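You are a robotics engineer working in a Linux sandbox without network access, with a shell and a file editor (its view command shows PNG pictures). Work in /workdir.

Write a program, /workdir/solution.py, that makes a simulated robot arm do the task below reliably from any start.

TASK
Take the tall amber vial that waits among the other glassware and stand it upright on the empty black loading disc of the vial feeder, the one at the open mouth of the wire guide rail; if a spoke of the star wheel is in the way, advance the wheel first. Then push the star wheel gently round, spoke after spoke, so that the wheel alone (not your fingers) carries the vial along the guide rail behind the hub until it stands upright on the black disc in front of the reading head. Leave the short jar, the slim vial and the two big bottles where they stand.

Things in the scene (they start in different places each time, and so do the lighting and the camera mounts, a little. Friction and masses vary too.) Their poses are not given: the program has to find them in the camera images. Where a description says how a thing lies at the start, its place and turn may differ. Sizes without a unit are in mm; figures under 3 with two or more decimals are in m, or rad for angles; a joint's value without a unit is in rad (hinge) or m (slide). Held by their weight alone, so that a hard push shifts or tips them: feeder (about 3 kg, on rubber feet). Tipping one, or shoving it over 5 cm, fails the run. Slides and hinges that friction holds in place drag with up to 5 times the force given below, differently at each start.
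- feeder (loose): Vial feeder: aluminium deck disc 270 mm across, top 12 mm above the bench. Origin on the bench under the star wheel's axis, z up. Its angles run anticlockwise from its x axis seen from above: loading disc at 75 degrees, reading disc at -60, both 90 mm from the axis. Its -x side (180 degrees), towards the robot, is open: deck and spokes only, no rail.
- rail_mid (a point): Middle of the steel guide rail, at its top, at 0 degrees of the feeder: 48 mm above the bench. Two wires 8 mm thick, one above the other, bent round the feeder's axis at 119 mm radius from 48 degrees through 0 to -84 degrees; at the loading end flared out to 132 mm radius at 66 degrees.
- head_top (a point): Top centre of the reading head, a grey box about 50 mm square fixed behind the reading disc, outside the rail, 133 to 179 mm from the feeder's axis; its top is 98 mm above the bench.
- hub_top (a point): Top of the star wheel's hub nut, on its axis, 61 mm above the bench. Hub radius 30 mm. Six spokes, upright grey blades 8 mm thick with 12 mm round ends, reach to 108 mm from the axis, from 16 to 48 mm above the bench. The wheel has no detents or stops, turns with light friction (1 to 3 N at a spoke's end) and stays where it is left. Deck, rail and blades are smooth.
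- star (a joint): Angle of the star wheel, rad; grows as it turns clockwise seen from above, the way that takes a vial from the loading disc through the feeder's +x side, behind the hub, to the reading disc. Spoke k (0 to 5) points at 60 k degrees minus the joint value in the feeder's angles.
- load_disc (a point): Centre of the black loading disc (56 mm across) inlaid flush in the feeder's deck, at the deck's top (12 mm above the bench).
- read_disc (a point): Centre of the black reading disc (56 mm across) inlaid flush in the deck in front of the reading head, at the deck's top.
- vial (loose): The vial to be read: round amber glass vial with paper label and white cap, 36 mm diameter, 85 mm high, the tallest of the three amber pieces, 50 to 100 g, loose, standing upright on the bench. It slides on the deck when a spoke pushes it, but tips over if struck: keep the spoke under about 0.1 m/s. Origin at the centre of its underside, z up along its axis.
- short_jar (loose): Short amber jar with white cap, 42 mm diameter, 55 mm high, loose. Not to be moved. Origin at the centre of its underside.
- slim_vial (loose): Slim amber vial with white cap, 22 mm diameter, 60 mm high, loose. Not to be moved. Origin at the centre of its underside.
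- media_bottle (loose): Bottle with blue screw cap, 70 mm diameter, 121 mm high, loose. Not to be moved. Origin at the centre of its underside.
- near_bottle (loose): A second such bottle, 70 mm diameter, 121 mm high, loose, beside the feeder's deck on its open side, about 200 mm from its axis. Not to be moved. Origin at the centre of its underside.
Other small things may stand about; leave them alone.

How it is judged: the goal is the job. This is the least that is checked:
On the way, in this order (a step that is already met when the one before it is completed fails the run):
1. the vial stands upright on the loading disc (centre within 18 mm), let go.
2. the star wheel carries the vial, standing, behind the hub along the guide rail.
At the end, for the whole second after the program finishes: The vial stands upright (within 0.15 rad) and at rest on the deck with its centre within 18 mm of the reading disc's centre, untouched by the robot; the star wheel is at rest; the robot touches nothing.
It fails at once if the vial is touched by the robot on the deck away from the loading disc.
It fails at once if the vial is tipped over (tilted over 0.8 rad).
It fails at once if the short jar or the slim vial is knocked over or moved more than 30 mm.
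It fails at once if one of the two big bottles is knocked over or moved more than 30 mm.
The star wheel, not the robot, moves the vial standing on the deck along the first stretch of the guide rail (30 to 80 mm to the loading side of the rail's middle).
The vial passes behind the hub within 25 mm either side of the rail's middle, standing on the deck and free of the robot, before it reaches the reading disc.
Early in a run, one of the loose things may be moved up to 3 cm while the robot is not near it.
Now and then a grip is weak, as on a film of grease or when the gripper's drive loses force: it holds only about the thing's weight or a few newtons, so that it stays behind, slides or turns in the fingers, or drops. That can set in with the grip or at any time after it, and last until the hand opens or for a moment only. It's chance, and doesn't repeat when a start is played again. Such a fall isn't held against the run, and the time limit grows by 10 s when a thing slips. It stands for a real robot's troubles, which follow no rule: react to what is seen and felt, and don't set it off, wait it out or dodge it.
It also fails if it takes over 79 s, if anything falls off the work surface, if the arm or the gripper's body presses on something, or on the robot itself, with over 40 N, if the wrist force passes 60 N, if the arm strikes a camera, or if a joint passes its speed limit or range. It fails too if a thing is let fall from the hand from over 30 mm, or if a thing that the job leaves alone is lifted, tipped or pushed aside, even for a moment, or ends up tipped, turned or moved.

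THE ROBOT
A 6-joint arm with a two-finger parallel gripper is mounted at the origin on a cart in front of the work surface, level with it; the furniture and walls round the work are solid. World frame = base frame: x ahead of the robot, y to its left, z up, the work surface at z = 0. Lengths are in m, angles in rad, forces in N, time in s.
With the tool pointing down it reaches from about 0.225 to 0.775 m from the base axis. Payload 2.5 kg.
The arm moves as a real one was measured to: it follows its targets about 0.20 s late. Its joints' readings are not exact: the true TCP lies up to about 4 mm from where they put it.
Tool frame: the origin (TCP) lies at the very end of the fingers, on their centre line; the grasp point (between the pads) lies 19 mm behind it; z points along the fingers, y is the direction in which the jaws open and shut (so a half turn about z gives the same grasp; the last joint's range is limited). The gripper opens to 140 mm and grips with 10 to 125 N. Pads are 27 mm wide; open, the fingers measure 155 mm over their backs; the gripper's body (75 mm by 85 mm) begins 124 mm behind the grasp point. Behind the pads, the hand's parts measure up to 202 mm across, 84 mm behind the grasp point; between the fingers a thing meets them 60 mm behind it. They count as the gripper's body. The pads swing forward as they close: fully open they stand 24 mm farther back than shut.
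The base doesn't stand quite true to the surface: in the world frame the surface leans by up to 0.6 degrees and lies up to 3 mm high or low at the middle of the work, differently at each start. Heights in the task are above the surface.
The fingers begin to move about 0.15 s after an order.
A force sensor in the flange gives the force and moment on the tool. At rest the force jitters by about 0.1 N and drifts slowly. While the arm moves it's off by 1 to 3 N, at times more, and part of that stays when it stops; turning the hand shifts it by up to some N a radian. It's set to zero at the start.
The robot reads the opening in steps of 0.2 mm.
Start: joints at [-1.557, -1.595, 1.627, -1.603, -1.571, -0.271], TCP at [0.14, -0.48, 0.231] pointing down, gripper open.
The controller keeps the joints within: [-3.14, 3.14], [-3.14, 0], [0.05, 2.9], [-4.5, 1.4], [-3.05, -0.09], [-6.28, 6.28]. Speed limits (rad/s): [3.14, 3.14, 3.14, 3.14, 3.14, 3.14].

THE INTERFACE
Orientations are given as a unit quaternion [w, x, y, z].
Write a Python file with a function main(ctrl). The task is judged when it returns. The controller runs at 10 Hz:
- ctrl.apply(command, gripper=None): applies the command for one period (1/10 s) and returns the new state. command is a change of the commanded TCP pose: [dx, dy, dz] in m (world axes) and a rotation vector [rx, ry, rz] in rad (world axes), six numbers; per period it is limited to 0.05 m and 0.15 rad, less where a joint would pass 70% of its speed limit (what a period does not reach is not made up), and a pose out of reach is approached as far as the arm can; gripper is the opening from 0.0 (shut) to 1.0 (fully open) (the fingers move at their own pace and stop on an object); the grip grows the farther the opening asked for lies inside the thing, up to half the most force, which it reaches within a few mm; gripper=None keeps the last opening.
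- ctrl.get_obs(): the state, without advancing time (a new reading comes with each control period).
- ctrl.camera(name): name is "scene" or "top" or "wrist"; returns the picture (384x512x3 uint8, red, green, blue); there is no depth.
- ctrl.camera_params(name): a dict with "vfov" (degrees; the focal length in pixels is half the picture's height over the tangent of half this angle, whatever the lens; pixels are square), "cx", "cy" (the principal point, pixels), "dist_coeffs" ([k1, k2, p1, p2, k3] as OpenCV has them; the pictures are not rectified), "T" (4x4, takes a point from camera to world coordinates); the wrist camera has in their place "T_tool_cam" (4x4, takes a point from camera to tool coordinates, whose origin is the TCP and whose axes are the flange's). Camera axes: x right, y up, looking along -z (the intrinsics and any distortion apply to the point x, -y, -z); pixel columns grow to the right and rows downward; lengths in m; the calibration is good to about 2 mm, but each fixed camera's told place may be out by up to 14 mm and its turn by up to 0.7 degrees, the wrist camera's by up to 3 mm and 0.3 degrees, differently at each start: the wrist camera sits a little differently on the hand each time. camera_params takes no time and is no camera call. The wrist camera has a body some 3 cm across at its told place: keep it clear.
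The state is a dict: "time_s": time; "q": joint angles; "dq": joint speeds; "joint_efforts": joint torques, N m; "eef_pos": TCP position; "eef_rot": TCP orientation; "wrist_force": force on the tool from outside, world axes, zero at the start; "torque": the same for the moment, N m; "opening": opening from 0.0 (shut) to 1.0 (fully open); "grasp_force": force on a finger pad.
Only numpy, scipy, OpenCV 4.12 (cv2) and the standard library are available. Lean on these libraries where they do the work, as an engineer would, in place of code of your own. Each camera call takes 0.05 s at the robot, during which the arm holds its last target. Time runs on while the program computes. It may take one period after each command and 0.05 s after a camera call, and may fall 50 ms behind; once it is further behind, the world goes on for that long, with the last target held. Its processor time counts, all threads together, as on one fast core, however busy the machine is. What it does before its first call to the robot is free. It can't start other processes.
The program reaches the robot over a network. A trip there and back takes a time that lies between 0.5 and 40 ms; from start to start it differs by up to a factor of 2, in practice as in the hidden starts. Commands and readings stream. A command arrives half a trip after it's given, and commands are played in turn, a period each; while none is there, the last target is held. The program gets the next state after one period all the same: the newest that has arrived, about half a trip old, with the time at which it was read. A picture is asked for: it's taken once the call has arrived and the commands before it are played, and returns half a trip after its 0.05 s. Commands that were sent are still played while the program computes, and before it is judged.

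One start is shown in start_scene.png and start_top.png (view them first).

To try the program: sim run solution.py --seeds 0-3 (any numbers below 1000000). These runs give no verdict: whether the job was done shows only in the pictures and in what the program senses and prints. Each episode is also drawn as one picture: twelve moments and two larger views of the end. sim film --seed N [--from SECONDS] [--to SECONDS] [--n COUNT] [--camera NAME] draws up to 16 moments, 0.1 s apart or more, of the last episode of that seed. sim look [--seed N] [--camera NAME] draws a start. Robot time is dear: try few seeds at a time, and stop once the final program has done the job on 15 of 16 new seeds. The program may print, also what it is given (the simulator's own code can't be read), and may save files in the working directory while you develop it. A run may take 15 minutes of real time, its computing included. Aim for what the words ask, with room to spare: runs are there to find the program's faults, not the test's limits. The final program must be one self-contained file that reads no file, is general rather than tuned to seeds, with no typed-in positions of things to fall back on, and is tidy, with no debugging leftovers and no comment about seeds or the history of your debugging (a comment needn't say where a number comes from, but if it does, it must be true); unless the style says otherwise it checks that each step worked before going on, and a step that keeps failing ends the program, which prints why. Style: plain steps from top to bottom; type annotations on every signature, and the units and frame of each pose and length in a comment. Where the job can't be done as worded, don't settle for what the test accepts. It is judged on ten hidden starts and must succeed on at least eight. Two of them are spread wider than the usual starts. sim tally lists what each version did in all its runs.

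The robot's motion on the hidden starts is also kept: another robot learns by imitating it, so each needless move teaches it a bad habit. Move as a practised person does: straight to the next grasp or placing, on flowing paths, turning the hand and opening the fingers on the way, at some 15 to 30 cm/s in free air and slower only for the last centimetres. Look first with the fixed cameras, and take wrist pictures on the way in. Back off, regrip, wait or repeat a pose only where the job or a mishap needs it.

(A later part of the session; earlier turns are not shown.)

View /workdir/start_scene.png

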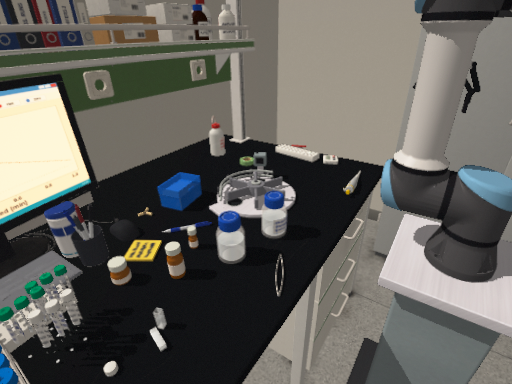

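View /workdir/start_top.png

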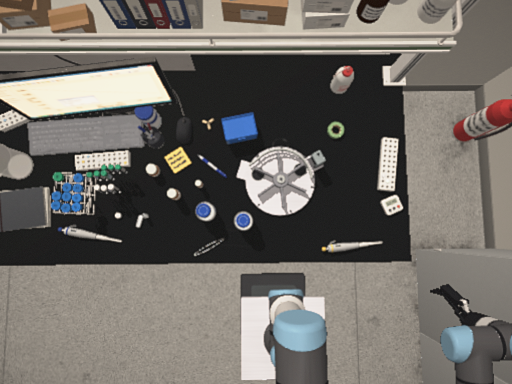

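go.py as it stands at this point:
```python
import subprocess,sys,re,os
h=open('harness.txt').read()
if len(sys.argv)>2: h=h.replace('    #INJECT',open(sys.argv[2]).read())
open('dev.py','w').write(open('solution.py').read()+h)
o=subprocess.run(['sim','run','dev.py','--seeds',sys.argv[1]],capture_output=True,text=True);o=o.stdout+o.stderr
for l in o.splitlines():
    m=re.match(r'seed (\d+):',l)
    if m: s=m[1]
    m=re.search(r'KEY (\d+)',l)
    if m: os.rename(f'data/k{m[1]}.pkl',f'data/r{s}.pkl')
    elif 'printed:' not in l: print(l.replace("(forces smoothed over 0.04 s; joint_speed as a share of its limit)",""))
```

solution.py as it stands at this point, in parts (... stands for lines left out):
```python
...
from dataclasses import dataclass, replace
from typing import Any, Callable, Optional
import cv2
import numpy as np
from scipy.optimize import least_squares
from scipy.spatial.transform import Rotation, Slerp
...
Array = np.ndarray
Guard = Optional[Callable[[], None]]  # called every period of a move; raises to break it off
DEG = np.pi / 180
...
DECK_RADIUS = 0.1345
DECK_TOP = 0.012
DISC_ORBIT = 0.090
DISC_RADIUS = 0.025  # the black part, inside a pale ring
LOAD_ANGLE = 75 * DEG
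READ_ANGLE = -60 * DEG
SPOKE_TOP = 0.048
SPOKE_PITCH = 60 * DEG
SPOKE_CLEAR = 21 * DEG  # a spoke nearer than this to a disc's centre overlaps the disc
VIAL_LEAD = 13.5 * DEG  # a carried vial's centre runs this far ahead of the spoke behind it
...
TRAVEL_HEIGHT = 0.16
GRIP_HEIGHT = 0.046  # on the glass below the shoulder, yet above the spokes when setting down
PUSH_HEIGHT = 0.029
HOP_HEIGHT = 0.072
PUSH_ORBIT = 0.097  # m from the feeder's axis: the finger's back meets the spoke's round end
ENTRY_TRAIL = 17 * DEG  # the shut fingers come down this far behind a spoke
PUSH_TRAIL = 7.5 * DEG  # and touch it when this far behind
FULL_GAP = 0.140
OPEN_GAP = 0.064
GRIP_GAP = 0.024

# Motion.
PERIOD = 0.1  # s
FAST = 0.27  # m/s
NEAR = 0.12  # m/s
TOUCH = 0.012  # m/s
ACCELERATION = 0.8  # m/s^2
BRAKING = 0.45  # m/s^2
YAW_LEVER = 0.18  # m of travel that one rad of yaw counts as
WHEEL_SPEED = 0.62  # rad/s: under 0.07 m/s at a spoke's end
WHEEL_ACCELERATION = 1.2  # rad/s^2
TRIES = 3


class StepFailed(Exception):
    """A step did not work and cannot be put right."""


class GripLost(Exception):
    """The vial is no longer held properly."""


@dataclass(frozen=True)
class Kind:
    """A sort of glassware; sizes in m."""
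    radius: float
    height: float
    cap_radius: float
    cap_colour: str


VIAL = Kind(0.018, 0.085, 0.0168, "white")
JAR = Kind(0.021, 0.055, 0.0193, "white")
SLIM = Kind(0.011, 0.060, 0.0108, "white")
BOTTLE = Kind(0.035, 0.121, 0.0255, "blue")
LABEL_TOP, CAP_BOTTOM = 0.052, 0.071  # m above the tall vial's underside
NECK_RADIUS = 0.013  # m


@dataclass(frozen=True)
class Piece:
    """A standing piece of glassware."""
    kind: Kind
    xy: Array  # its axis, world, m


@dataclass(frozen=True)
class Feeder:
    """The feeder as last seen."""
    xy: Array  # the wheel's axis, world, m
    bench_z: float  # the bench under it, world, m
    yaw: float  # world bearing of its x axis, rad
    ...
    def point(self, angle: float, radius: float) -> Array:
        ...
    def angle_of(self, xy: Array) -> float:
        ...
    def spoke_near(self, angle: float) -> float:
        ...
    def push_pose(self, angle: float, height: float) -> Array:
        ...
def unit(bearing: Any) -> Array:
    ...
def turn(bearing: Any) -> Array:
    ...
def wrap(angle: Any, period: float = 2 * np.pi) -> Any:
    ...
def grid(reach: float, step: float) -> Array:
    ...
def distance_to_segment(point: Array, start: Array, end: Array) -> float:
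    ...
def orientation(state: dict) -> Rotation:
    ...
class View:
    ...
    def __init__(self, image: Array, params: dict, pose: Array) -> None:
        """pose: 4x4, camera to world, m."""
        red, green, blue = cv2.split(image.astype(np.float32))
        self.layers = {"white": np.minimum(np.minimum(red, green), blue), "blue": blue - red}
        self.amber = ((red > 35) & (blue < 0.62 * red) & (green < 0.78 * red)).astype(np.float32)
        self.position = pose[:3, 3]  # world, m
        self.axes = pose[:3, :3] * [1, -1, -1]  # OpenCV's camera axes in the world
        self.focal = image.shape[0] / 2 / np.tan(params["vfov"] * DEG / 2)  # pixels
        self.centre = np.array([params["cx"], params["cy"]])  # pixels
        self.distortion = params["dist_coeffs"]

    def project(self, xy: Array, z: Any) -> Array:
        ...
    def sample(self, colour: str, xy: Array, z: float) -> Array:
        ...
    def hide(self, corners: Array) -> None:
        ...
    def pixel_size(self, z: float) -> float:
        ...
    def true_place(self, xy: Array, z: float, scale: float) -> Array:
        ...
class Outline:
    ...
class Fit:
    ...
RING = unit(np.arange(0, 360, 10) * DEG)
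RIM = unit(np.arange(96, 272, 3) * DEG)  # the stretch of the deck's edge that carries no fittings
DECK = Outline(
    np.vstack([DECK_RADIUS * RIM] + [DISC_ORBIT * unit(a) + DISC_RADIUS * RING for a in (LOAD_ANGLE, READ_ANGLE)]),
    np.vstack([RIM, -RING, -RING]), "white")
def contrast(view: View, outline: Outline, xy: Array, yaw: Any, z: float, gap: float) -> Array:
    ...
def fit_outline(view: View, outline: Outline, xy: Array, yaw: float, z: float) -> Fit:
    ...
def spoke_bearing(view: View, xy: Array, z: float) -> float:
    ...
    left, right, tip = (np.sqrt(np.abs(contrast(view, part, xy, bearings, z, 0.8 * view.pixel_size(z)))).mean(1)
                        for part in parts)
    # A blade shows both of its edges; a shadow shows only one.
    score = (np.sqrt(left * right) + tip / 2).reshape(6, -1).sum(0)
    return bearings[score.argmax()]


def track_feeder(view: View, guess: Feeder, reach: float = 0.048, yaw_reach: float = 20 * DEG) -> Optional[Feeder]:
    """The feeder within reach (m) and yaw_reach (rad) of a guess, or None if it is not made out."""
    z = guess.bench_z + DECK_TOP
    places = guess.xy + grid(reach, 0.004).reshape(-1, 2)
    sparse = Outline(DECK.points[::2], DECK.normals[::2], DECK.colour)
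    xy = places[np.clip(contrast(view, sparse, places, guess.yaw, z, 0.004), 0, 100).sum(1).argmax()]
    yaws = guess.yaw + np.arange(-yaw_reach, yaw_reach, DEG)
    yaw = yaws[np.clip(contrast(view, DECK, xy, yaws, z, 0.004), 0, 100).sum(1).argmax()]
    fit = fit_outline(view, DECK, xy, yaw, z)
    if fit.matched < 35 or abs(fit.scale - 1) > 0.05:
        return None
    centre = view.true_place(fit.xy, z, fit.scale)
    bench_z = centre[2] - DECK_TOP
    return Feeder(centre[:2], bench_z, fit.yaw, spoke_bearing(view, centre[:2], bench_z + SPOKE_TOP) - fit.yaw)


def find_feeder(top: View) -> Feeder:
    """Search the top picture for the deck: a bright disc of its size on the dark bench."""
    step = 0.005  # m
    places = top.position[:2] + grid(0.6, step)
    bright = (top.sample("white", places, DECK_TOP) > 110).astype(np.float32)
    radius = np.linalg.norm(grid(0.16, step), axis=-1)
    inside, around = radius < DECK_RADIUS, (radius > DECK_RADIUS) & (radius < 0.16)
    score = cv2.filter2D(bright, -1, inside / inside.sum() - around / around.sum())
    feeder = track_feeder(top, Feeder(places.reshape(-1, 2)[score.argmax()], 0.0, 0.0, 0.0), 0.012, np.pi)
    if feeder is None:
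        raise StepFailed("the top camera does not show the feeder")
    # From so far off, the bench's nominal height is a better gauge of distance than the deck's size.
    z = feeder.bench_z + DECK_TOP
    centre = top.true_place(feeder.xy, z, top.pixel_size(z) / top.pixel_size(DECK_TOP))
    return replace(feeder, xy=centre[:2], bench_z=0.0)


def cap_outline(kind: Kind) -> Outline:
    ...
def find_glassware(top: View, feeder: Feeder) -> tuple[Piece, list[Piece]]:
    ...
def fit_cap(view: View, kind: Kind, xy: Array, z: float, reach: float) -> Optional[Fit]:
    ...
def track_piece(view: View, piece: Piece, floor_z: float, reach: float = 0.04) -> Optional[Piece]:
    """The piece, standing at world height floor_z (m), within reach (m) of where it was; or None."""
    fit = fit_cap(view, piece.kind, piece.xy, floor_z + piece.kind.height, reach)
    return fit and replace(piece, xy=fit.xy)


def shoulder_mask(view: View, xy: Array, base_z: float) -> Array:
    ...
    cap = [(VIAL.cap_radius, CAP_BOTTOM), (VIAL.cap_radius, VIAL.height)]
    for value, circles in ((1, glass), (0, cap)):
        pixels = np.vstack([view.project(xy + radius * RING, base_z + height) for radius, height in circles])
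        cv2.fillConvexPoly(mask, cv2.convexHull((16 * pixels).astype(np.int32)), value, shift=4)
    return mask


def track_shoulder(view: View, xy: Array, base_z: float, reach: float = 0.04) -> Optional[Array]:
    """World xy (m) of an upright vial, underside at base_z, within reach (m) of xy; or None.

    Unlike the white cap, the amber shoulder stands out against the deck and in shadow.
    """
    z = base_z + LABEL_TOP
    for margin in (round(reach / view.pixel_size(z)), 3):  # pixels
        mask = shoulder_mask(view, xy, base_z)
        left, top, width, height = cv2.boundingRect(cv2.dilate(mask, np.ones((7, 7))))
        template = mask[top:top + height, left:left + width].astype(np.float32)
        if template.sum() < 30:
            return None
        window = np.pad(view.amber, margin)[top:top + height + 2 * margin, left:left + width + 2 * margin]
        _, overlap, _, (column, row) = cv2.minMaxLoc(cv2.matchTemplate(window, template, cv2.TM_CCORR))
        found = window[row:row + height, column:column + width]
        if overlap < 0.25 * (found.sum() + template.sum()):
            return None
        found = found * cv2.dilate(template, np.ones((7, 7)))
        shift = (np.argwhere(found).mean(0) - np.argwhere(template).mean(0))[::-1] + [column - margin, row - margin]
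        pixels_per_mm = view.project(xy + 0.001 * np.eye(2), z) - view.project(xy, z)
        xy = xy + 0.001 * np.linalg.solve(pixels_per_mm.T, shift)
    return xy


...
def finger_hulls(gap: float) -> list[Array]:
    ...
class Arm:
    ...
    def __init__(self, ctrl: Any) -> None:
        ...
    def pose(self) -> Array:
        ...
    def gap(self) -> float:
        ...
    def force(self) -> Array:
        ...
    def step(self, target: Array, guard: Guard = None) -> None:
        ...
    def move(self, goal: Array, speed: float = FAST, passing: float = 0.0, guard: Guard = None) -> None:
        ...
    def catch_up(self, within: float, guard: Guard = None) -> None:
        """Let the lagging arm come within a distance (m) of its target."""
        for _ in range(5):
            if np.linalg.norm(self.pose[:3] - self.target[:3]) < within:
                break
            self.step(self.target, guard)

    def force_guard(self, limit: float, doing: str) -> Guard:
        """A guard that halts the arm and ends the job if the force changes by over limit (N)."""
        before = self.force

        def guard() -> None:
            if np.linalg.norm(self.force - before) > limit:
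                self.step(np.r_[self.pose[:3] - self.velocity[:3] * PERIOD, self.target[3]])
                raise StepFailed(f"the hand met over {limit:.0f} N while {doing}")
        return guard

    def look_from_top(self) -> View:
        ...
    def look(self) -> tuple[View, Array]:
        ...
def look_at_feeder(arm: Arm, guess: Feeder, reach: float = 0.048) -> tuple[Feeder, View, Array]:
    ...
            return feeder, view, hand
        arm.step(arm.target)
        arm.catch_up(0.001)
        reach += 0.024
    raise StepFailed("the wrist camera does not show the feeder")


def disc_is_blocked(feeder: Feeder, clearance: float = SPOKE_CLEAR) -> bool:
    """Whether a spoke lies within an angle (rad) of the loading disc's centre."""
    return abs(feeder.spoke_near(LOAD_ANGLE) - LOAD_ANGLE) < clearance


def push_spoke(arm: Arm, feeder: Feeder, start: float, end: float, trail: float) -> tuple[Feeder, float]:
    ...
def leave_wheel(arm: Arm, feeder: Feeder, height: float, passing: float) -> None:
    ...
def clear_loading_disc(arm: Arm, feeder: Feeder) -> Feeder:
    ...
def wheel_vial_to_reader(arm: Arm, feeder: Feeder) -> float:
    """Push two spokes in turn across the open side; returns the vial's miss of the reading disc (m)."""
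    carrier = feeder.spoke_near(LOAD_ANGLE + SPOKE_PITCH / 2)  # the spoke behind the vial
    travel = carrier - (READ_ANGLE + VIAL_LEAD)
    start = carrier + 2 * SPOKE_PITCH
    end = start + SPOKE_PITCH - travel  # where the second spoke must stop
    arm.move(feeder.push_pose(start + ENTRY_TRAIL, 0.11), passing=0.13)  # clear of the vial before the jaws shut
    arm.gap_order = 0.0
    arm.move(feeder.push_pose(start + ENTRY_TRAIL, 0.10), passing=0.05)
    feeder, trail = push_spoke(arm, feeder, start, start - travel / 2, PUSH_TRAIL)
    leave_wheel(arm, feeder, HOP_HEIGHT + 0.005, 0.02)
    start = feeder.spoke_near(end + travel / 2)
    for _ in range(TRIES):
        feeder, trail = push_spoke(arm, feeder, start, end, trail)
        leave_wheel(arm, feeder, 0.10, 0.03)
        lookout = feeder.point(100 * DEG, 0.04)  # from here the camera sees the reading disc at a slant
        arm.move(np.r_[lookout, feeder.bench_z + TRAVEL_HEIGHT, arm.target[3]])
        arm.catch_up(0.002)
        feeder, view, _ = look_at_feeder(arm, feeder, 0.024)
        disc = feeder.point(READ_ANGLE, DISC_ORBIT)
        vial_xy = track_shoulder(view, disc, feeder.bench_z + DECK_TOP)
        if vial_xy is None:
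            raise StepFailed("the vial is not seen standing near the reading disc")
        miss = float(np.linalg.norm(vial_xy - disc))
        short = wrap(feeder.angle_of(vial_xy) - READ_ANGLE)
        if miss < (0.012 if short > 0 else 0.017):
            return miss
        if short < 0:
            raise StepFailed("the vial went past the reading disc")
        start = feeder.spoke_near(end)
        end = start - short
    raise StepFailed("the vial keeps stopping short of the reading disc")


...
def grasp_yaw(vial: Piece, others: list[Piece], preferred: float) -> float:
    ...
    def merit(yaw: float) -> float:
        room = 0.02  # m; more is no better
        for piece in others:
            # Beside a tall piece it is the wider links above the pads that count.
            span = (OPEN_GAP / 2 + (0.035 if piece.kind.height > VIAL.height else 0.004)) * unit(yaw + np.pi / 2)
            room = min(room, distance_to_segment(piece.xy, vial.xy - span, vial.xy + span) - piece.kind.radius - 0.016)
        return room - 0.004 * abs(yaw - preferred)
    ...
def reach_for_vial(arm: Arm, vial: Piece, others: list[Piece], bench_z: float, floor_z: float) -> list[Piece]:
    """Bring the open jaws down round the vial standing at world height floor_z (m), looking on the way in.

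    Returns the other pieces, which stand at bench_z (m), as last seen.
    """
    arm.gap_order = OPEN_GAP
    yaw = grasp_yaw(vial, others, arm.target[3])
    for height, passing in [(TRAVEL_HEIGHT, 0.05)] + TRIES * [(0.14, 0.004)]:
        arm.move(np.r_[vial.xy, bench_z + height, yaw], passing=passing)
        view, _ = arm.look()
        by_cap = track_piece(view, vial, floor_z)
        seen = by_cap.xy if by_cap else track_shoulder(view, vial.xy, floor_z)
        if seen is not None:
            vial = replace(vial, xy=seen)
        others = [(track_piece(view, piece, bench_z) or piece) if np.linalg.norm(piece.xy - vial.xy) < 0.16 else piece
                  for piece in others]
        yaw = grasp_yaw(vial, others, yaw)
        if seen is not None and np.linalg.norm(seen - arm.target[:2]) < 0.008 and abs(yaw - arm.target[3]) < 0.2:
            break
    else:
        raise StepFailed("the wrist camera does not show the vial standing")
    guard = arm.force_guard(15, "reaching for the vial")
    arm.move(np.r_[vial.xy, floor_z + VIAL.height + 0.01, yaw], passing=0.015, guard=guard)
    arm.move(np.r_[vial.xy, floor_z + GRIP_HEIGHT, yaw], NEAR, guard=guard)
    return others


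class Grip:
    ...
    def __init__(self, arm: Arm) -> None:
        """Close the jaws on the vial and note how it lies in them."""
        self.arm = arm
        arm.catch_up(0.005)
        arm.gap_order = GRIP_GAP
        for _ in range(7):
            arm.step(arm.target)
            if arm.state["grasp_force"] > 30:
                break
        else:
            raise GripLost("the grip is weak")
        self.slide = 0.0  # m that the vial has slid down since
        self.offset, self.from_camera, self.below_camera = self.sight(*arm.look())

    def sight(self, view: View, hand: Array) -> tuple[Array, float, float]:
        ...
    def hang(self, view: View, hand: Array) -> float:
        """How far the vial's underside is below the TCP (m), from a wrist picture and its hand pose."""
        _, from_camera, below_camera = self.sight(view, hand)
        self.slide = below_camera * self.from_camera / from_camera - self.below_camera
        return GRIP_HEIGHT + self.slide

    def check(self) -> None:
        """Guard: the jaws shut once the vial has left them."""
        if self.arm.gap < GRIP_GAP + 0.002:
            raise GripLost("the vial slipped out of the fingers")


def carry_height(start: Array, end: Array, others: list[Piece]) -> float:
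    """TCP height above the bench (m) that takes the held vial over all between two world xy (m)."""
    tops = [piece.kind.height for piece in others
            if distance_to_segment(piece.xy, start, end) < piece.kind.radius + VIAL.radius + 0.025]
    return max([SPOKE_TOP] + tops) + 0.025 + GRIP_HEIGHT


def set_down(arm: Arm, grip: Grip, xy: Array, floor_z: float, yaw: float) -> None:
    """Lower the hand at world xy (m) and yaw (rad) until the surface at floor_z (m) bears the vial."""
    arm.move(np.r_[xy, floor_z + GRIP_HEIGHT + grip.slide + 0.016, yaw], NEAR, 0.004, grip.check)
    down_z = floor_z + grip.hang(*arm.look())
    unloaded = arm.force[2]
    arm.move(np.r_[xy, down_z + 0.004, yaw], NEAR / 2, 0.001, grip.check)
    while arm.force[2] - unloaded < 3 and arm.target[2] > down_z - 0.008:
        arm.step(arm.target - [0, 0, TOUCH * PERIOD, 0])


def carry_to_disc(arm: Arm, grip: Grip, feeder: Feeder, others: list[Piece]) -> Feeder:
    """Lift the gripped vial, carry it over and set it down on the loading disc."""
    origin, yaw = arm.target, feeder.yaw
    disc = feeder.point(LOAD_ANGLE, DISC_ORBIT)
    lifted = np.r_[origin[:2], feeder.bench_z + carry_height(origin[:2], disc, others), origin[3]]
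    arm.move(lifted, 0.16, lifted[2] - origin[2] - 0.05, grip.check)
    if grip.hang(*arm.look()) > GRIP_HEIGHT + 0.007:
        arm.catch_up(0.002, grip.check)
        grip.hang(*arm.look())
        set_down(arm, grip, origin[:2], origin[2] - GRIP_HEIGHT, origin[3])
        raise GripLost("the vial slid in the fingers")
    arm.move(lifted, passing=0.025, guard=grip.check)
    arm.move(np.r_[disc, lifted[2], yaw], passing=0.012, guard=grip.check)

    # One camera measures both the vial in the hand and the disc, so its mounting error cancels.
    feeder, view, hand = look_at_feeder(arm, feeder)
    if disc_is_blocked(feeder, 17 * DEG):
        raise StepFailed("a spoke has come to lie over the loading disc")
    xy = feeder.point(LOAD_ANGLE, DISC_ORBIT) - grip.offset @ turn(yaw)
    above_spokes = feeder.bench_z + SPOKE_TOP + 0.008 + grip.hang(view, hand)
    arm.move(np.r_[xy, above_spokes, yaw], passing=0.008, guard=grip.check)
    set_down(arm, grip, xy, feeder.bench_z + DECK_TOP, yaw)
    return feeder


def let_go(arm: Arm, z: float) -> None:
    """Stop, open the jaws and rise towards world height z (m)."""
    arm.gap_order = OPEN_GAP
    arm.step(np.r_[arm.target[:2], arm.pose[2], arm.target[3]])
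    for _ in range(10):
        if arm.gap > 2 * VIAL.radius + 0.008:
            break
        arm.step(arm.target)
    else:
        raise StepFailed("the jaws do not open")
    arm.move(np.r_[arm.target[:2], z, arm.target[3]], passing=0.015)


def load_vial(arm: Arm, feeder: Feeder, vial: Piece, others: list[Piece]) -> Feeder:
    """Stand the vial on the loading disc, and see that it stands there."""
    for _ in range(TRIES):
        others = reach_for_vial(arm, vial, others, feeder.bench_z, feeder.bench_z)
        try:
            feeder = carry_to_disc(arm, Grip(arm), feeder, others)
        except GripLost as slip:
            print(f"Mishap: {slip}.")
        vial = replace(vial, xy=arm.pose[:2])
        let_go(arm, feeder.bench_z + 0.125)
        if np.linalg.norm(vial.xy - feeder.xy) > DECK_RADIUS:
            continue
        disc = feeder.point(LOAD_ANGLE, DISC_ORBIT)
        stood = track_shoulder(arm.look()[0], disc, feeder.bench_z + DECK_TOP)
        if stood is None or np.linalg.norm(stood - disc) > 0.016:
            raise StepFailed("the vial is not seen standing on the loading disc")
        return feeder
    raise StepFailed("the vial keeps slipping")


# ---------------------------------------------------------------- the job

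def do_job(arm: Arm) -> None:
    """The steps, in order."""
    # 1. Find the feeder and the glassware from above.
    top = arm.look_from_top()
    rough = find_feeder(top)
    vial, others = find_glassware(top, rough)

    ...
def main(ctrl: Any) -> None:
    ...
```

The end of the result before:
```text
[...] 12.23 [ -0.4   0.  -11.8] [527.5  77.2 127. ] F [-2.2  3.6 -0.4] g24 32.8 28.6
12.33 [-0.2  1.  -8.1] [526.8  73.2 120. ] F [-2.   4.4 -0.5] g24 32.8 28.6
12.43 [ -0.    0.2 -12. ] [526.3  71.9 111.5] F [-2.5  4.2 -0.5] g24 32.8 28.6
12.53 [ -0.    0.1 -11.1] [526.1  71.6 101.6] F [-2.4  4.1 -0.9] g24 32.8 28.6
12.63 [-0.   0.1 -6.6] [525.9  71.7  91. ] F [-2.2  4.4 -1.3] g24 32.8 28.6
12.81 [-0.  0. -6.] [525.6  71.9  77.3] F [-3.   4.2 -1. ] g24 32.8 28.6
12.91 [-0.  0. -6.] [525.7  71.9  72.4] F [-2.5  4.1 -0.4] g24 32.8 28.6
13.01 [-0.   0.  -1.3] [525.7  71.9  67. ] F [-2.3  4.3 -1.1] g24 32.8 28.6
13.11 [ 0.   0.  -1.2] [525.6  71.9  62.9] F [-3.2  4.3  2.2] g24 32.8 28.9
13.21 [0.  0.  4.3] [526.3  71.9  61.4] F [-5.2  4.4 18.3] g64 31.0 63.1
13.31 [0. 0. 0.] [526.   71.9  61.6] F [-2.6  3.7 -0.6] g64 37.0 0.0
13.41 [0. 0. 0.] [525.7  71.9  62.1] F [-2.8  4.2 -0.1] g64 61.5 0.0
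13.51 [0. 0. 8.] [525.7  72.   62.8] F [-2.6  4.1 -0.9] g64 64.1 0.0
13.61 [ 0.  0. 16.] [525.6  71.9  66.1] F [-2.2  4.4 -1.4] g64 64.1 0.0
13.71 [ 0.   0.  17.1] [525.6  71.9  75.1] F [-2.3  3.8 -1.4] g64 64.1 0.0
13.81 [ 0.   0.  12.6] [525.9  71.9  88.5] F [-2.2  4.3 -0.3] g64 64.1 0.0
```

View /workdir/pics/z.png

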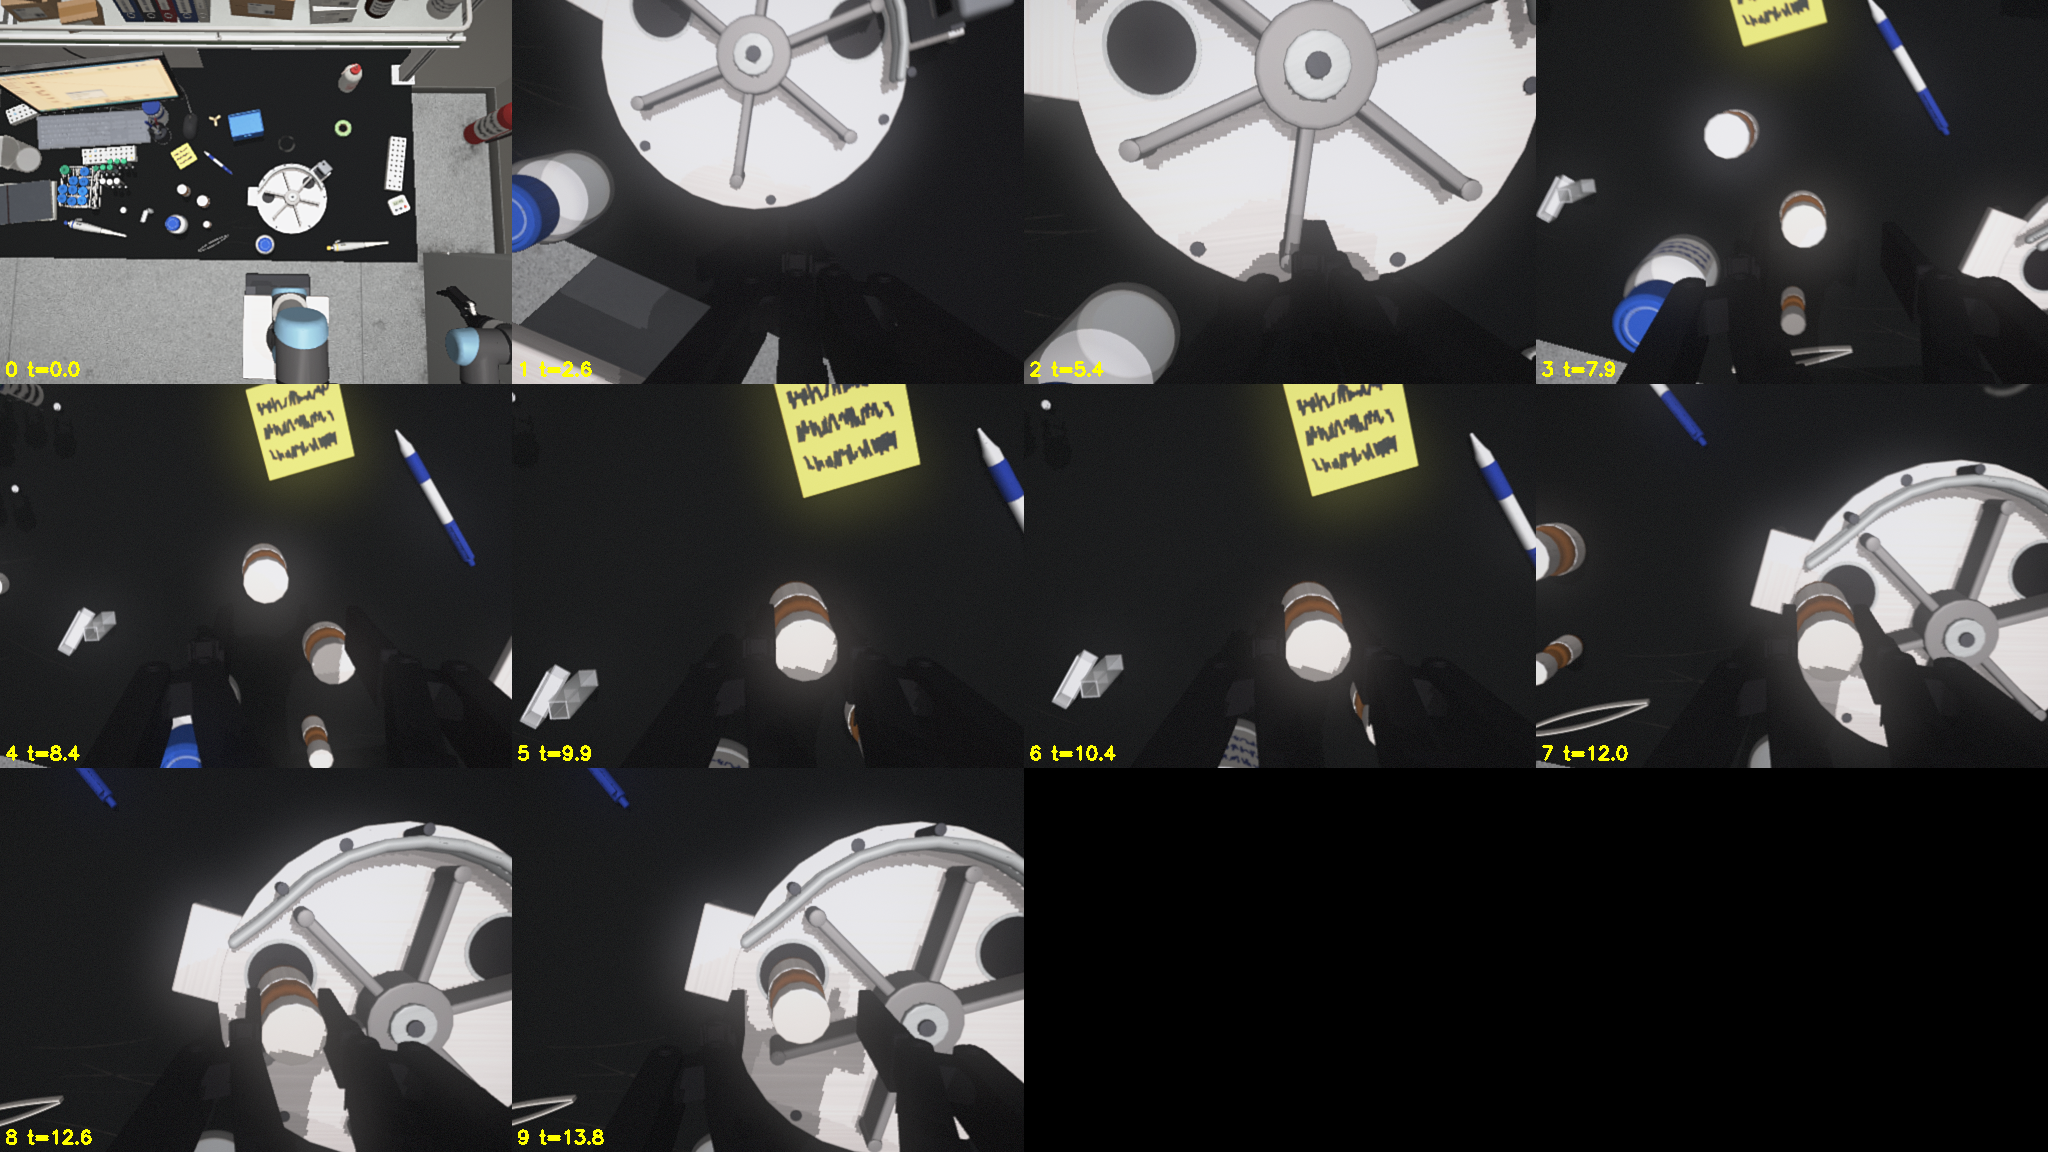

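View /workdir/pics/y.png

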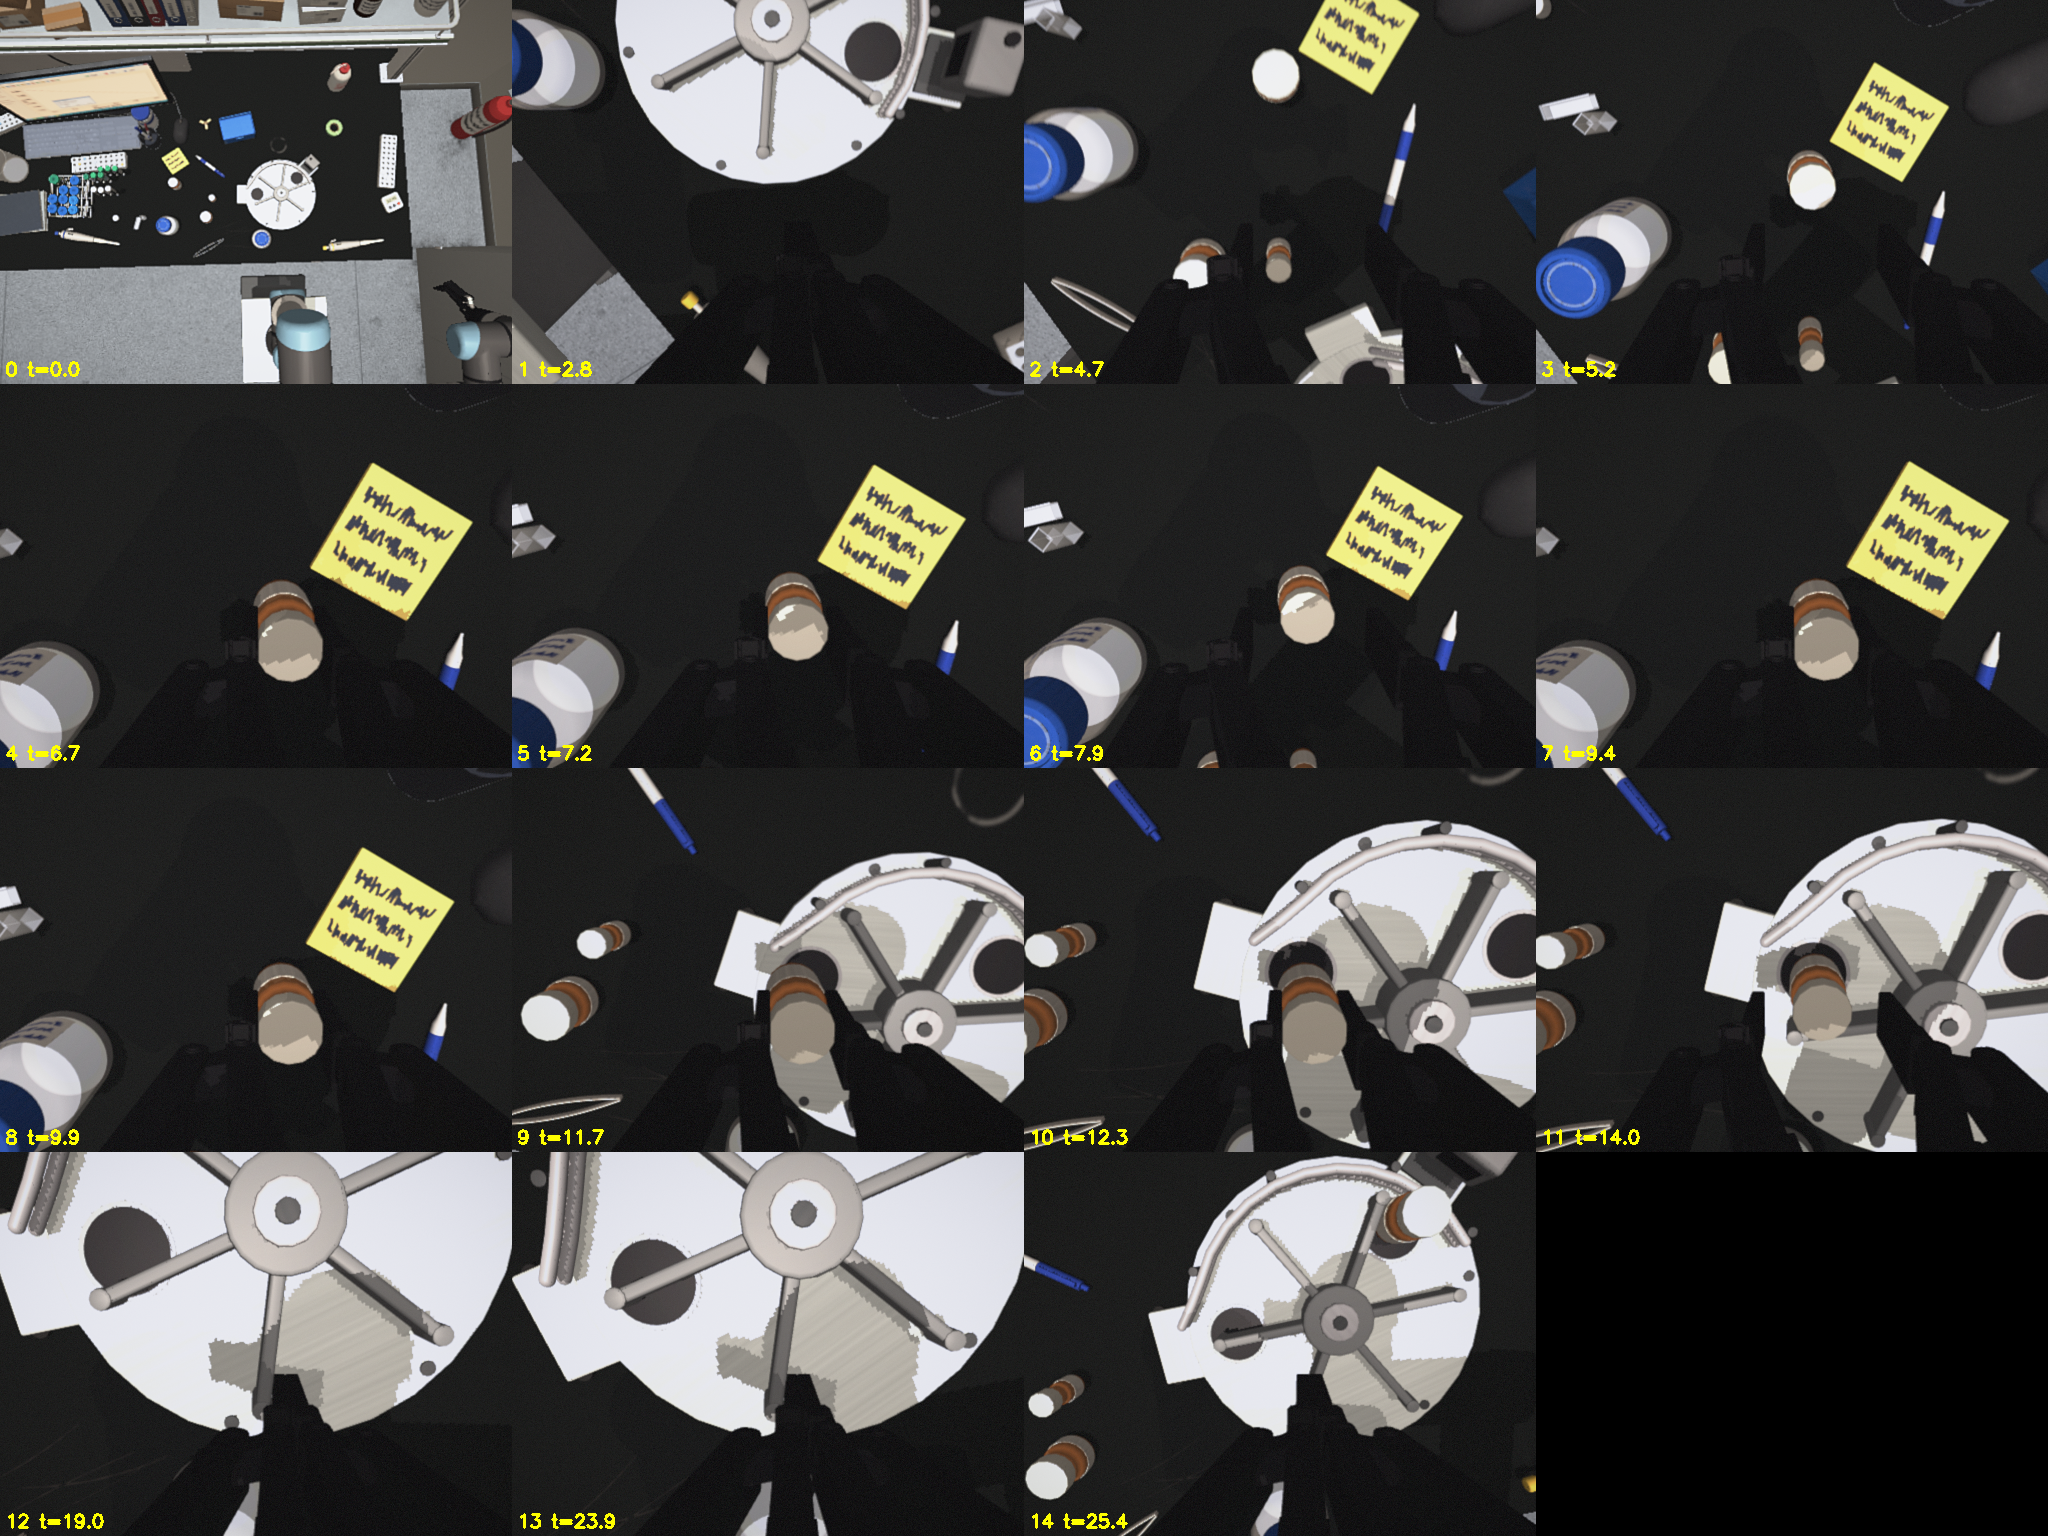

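```bash
cd /workdir; cat > ed.py <<'E'
s=open('solution.py').read()
def rep(a,b):
    global s
    assert s.count(a)==1,a
    s=s.replace(a,b)
def between(a,b,new):
    global s
    i=s.index(a);j=s.index(b,i);s=s[:i]+new+s[j:]
def save(): open('solution.py','w').write(s)
E
python3 - <<'E'
exec(open('ed.py').read())
rep('self.amber = ((red > 35) & (blue < 0.62 * red) & (green < 0.78 * red)).astype(np.float32)','self.amber = np.maximum(red - green - 0.4 * np.abs(green - blue), 0)  # differences survive glare')
between('        _, overlap, _, (column','        shift =','''        scores = cv2.matchTemplate(window, template, cv2.TM_CCOEFF)
        column, row = cv2.minMaxLoc(scores)[3]
        patch = window[row:row + height, column:column + width]
        inside, outside = np.median(patch[template > 0]), np.median(patch[template == 0])
        found = patch > (inside + outside) / 2
        if inside - outside < 8 or (found * template).sum() < 0.28 * (found.sum() + template.sum()):
            return None
        found = found * cv2.dilate(template, np.ones((7, 7)))
''')
rep('YAW_LEVER = 0.18','YAW_LEVER = 0.19')
rep('TOUCH = 0.012','TOUCH = 0.009')
rep('''    xy: Array  # its axis, world, m
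''','''    xy: Array  # its axis, world, m
    doubt: float = 0.035  # m that it may be off, or have been moved, until the wrist camera has seen it
''')
rep('replace(piece, xy=fit.xy)','replace(piece, xy=fit.xy, doubt=0.0)')
rep('piece.kind.radius + VIAL.radius + 0.025]','piece.kind.radius + piece.doubt + VIAL.radius + 0.022]')
between('        others = [(track_piece','        yaw = grasp_yaw(vial, others, yaw)','''        others = [track_piece(view, piece, bench_z) or piece for piece in others]
''')
rep('room = 0.02  #','room = 0.04  #')
rep('return room - 0.004 * abs','return 0.8 * min(room, 0.02) + 0.2 * room - 0.004 * abs')
rep('''    """The vial is no longer held properly."""
''','''    """The vial is no longer held properly."""


class GripWeak(GripLost):
    """The vial is still between the fingers, but not safely."""
''')
rep('self.slide = below_camera * self.from_camera / from_camera - self.below_camera','self.slide = max(0.0, below_camera * self.from_camera / from_camera - self.below_camera)')
rep('''            raise GripLost("the vial slipped out of the fingers")
''','''            raise GripLost("the vial slipped out of the fingers")

    def check_firm(self) -> None:
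        """Guard: as check, and the pads must still press."""
        self.check()
        if self.arm.state["grasp_force"] < 10:
            raise GripWeak("the grip has gone weak")
''')
rep('raise GripLost("the grip is weak")','raise GripWeak("the jaws do not grip")')
rep('''    def force_guard(''','''    def halt(self) -> None:
        """Stop an upright move at about the height that the lagging arm has got to."""
        self.step(np.r_[self.target[:2], self.pose[2], self.target[3]])
        self.velocity = np.zeros(4)

    def force_guard(''')
rep('''    arm.step(np.r_[arm.target[:2], arm.pose[2], arm.target[3]])
''','''    arm.halt()
''')
between('def set_down','    # One camera measures','''def set_down(arm: Arm, grip: Grip, xy: Array, floor_z: float, yaw: float) -> None:
    """Lower the hand at world xy (m) and yaw (rad) until the surface at floor_z (m) bears the vial."""
    near_z = floor_z + GRIP_HEIGHT + grip.slide + 0.016
    arm.move(np.r_[xy, min(near_z, arm.target[2]), yaw], NEAR, 0.004, grip.check)
    down_z = floor_z + grip.hang(*arm.look())
    unloaded = arm.force[2]
    arm.move(np.r_[xy, down_z + 0.004, yaw], NEAR / 3, 0.001, grip.check)
    while arm.force[2] - unloaded < 3 and arm.target[2] > down_z - 0.008:
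        arm.step(arm.target - [0, 0, TOUCH * PERIOD, 0], grip.check)


def lift(arm: Arm, grip: Grip, z: float) -> None:
    """Raise the hand towards world height z (m); put the vial back if the grip does not hold."""
    origin = arm.target
    goal = np.r_[origin[:2], z, origin[3]]
    try:
        arm.move(goal, 0.16, z - origin[2] - 0.05, grip.check_firm)
        if grip.hang(*arm.look()) > GRIP_HEIGHT + 0.006:
            raise GripWeak("the vial slid in the fingers")
        arm.move(goal, passing=0.025, guard=grip.check_firm)
    except GripWeak:
        arm.halt()
        arm.step(arm.target, grip.check)
        grip.hang(*arm.look())
        set_down(arm, grip, origin[:2], origin[2] - GRIP_HEIGHT, origin[3])
        raise


def carry_to_disc(arm: Arm, grip: Grip, feeder: Feeder, others: list[Piece]) -> Feeder:
    """Lift the gripped vial, carry it over and set it down on the loading disc."""
    disc, yaw = feeder.point(LOAD_ANGLE, DISC_ORBIT), feeder.yaw
    z = feeder.bench_z + carry_height(arm.target[:2], disc, others)
    lift(arm, grip, z)
    arm.move(np.r_[disc, z, yaw], passing=0.012, guard=grip.check)

''')
between('def load_vial','# ---------------------------------------------------------------- the job','''def load_vial(arm: Arm, feeder: Feeder, vial: Piece, others: list[Piece]) -> Feeder:
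    """Stand the vial on the loading disc, and see that it stands there."""
    floor_z = feeder.bench_z
    for _ in range(TRIES + 1):
        others = reach_for_vial(arm, vial, others, feeder.bench_z, floor_z)
        try:
            feeder = carry_to_disc(arm, Grip(arm), feeder, others)
        except GripLost as slip:
            print(f"Mishap: {slip}.")
        vial = Piece(VIAL, arm.pose[:2])
        let_go(arm, max(arm.pose[2], feeder.bench_z + 0.125))
        if np.linalg.norm(vial.xy - feeder.xy) > DECK_RADIUS:
            continue
        disc, floor_z = feeder.point(LOAD_ANGLE, DISC_ORBIT), feeder.bench_z + DECK_TOP
        vial = Piece(VIAL, look_at_disc(arm, disc, floor_z, "loading"))
        miss = np.linalg.norm(vial.xy - disc)
        if miss < 0.014:
            return feeder
        if miss > DISC_RADIUS:
            raise StepFailed("the vial stands on the deck off the loading disc, where it may not be touched")
    raise StepFailed("the vial keeps slipping")


''')
rep('''def disc_is_blocked(''','''def look_at_disc(arm: Arm, disc: Array, deck_z: float, name: str) -> Array:
    """World xy (m) of the vial that should be standing on the disc centred at disc, deck_z (world, m)."""
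    for _ in range(TRIES):
        xy = track_shoulder(arm.look()[0], disc, deck_z)
        if xy is not None:
            return xy
        arm.step(arm.target)
        arm.catch_up(0.001)
    raise StepFailed(f"the vial is not seen standing at the {name} disc")


def disc_is_blocked(''')
between('        feeder, view, _ = look_at_feeder(arm, feeder, 0.024)\n        disc = feeder.point(READ','        miss = float','''        feeder, _, _ = look_at_feeder(arm, feeder, 0.024)
        disc = feeder.point(READ_ANGLE, DISC_ORBIT)
        vial_xy = look_at_disc(arm, disc, feeder.bench_z + DECK_TOP, "reading")
''')
save()
E
cat > t5.py <<'E'
exec(open('off.py').read())
import re
for s in range(2,10):
    ev=pickle.load(open(f'data/r{s}.pkl','rb'))[3]
    idx=[int(re.search(r'pic(\d+)',e)[1]) for e in ev if 'track_shoulder' in e][-6 if s!=9 else -5:]
    g=Grip.__new__(Grip);g.slide=0;g.offset,g.from_camera,g.below_camera=g.sight(*getview(f'r{s}',idx[0]))
    out=[]
    for i in idx[1:4]:
        _,f,b=g.sight(*getview(f'r{s}',i));out.append(round(float(b*g.from_camera/f-g.below_camera)*1e3,1))
    F=[list(map(float,re.findall(r'-?\d+\.\d',e.split('F(')[1]))) for e in ev if 'track_feeder' in e][-1];F=Feeder(np.array(F[:2])/1e3,F[2]/1e3,F[3]*DEG,0)
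    print(s,(g.offset*1e3).round(1),out,[((track_shoulder(getview(f'r{s}',i)[0],F.point(a,.09),F.bench_z+.012)-F.point(a,.09))@turn(-F.yaw-a)*1e3).round(1) for i,a in zip(idx[4:],(LOAD_ANGLE,READ_ANGLE))])
E
python3 t5.py
cat > st.py <<'E'
import pickle,sys,re,numpy as np
for s in sys.argv[1:]:
    P,log,pics,ev=pickle.load(open(f'data/r{s}.pkl','rb'))
    F=[(float(e.split()[0]),*map(float,re.findall(r'-?\d+\.\d',e.split('F(')[1]))) for e in ev if 'track_feeder F' in e];F=np.array(F)
    t=np.array([o['time_s'] for _,_,o in log]);f=np.array([o['wrist_force'] for _,_,o in log]);p=np.array([o['eef_pos'] for _,_,o in log]);g=np.array([x[1] for x in log]);gf=np.array([o['grasp_force'] for _,_,o in log])
    hold=np.where(abs(g*140-24)<1)[0];e=hold[-1]
    v0=np.array(re.search(r'P85\((.*?),(.*?)\)',ev[1]).groups(),float)+F[1,1:3]-F[0,1:3]
    print(s,'pics',len(pics),'Fspread',np.ptp(F[1:,1:5],axis=0).round(1),'sp',F[:,5],'Fnone',sum('feeder None' in x for x in ev),'slide',[x.split()[2] for x in ev if 'slide' in x],'touchN',(f[e:e+2,2].max()-f[e-8,2]).round(0),'pushN',gf[g==0].max().round(1),'vialΔ',np.linalg.norm(p[hold[0],:2]*1e3-v0).round(0),'yaw',[round(float(x.split()[-1])*57.3) for x in ev if 'grasp_yaw' in x],'h',[x.split()[-1] for x in ev if 'carry_h' in x],'mingrip',gf[hold[4:]].min().round(0))
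E
python3 go.py 9-16 | grep -v drawn; python3 st.py 9 10 11 12 13 14 15 16
```

```text
2 [ 1.5 -1.7] [-1.1, -1.2, -1.1] [array([-1.3, -0.9]), array([5.3, 0.7])]
3 [ 1.1 -1.6] [-1.1, -0.8, -0.9] [array([-0.8,  1.2]), array([ 5.6, -0.4])]
4 [ 1.3 -1.8] [-0.9, -0.4, -0.3] [array([-0.1,  1.4]), array([5.1, 1.7])]
5 [ 1.1 -3.1] [-0.6, -1.4, -1.3] [array([0.3, 1.4]), array([6.6, 0.8])]
6 [ 1.7 -2.2] [-0.8, -0.8, -0.6] [array([-0.1,  0.3]), array([5.4, 1.7])]
7 [ 1.4 -1. ] [-1.4, -1.6, -1.8] [array([-0.7,  0.5]), array([6. , 0.8])]
8 [ 1.6 -0.3] [-0.6, -0.6, -0.7] [array([-1.6,  0.7]), array([5.3, 3.6])]
9 [ 0.8 -3.3] [-2.1, -2.0, -2.2] [array([-0. ,  2.3])]
seed 9: ran (27.46 s, 0.09 s of it while the program computed)
  peaks : {'wrist_N': 14.46, 'joint_speed': 0.44}
    Done: the vial stands 7 mm from the centre of the reading disc.
seed 10: ran (27.5 s, 0.11 s of it while the program computed)
  peaks : {'wrist_N': 10.94, 'joint_speed': 0.47}
    Done: the vial stands 6 mm from the centre of the reading disc.
seed 11: ran (24.27 s, 0.09 s of it while the program computed)
  peaks : {'wrist_N': 30.66, 'joint_speed': 0.47}
    Done: the vial stands 6 mm from the centre of the reading disc.
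seed 12: ran (24.94 s, 0.11 s of it while the program computed)
  peaks : {'wrist_N': 21.84, 'joint_speed': 0.47}
    Done: the vial stands 5 mm from the centre of the reading disc.
seed 13: ran (27.67 s, 0.11 s of it while the program computed)
  peaks : {'wrist_N': 15.06, 'joint_speed': 0.45}
    Done: the vial stands 5 mm from the centre of the reading disc.
seed 14: ran (27.1 s, 0.11 s of it while the program computed)
  peaks : {'wrist_N': 24.24, 'joint_speed': 0.43}
    Done: the vial stands 6 mm from the centre of the reading disc.
seed 15: ran (25.12 s, 0.1 s of it while the program computed)
  peaks : {'wrist_N': 29.3, 'joint_speed': 0.48}
    Done: the vial stands 7 mm from the centre of the reading disc.
seed 16: ran (27.73 s, 0.12 s of it while the program computed)
  peaks : {'wrist_N': 9.96, 'joint_speed': 0.46}
    Done: the vial stands 6 mm from the centre of the reading disc.
8 run
9 pics 14 Fspread [2.4 2.9 1.3 0.8] sp [ 5.1  5.1 45.  47.2 30.9 14.5 15.6] Fnone 0 slide ['0.0', '0.0', '0.0'] touchN 17.0 pushN 3.5 vialΔ 17.0 yaw [40, 40, 40] h ['0.126'] mingrip 62.0
10 pics 14 Fspread [2.5 1.1 1.1 0.2] sp [ 7.4  9.7 44.1 44.2 29.  14.6 14.2] Fnone 0 slide ['0.0', '0.0', '0.0'] touchN 13.0 pushN 1.1 vialΔ 19.0 yaw [-11, 5, 5] h ['0.131'] mingrip 62.0
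11 pics 13 Fspread [3.1 3.8 7.  1.1] sp [54.8 50.8 52.4 34.3 14.9 15.3] Fnone 0 slide ['0.3', '1.1', '1.2'] touchN 33.0 pushN 1.3 vialΔ 28.0 yaw [40, 100, 100] h ['0.119'] mingrip 62.0
12 pics 14 Fspread [2.  1.2 2.5 1.1] sp [54.4 53.2 53.2 31.9 13.6 14.7] Fnone 0 slide ['0.1', '0.0', '0.0'] touchN 24.0 pushN 2.6 vialΔ 21.0 yaw [-65, -65, -80, -80] h ['0.192'] mingrip 62.0
13 pics 14 Fspread [1.5 2.  1.3 0.8] sp [ 0.1 59.9 45.7 47.1 30.6 14.8 15.1] Fnone 0 slide ['0.0', '0.0', '0.0'] touchN 17.0 pushN 1.5 vialΔ 26.0 yaw [-6, 5, 5] h ['0.119'] mingrip 62.0
14 pics 14 Fspread [1.9 1.8 1.7 1.2] sp [16.8 16.6 44.6 47.4 29.9 14.2 15.5] Fnone 0 slide ['0.0', '0.0', '0.0'] touchN 24.0 pushN 3.1 vialΔ 21.0 yaw [22, 22, 22] h ['0.119'] mingrip 8.0
15 pics 13 Fspread [3.7 2.1 9.7 2.4] sp [35.9 41.6 39.4 26.3 13.7 13.9] Fnone 0 slide ['0.0', '0.0', '0.0'] touchN 32.0 pushN 2.6 vialΔ 23.0 yaw [29, 29, 29] h ['0.192'] mingrip 62.0
16 pics 14 Fspread [1.8 4.9 0.9 1. ] sp [ 9.9  8.6 46.5 47.5 30.1 14.2 15.3] Fnone 0 slide ['0.0', '0.0', '0.0'] touchN 12.0 pushN 1.9 vialΔ 17.0 yaw [-1, -1, -1] h ['0.192'] mingrip 62.0
```

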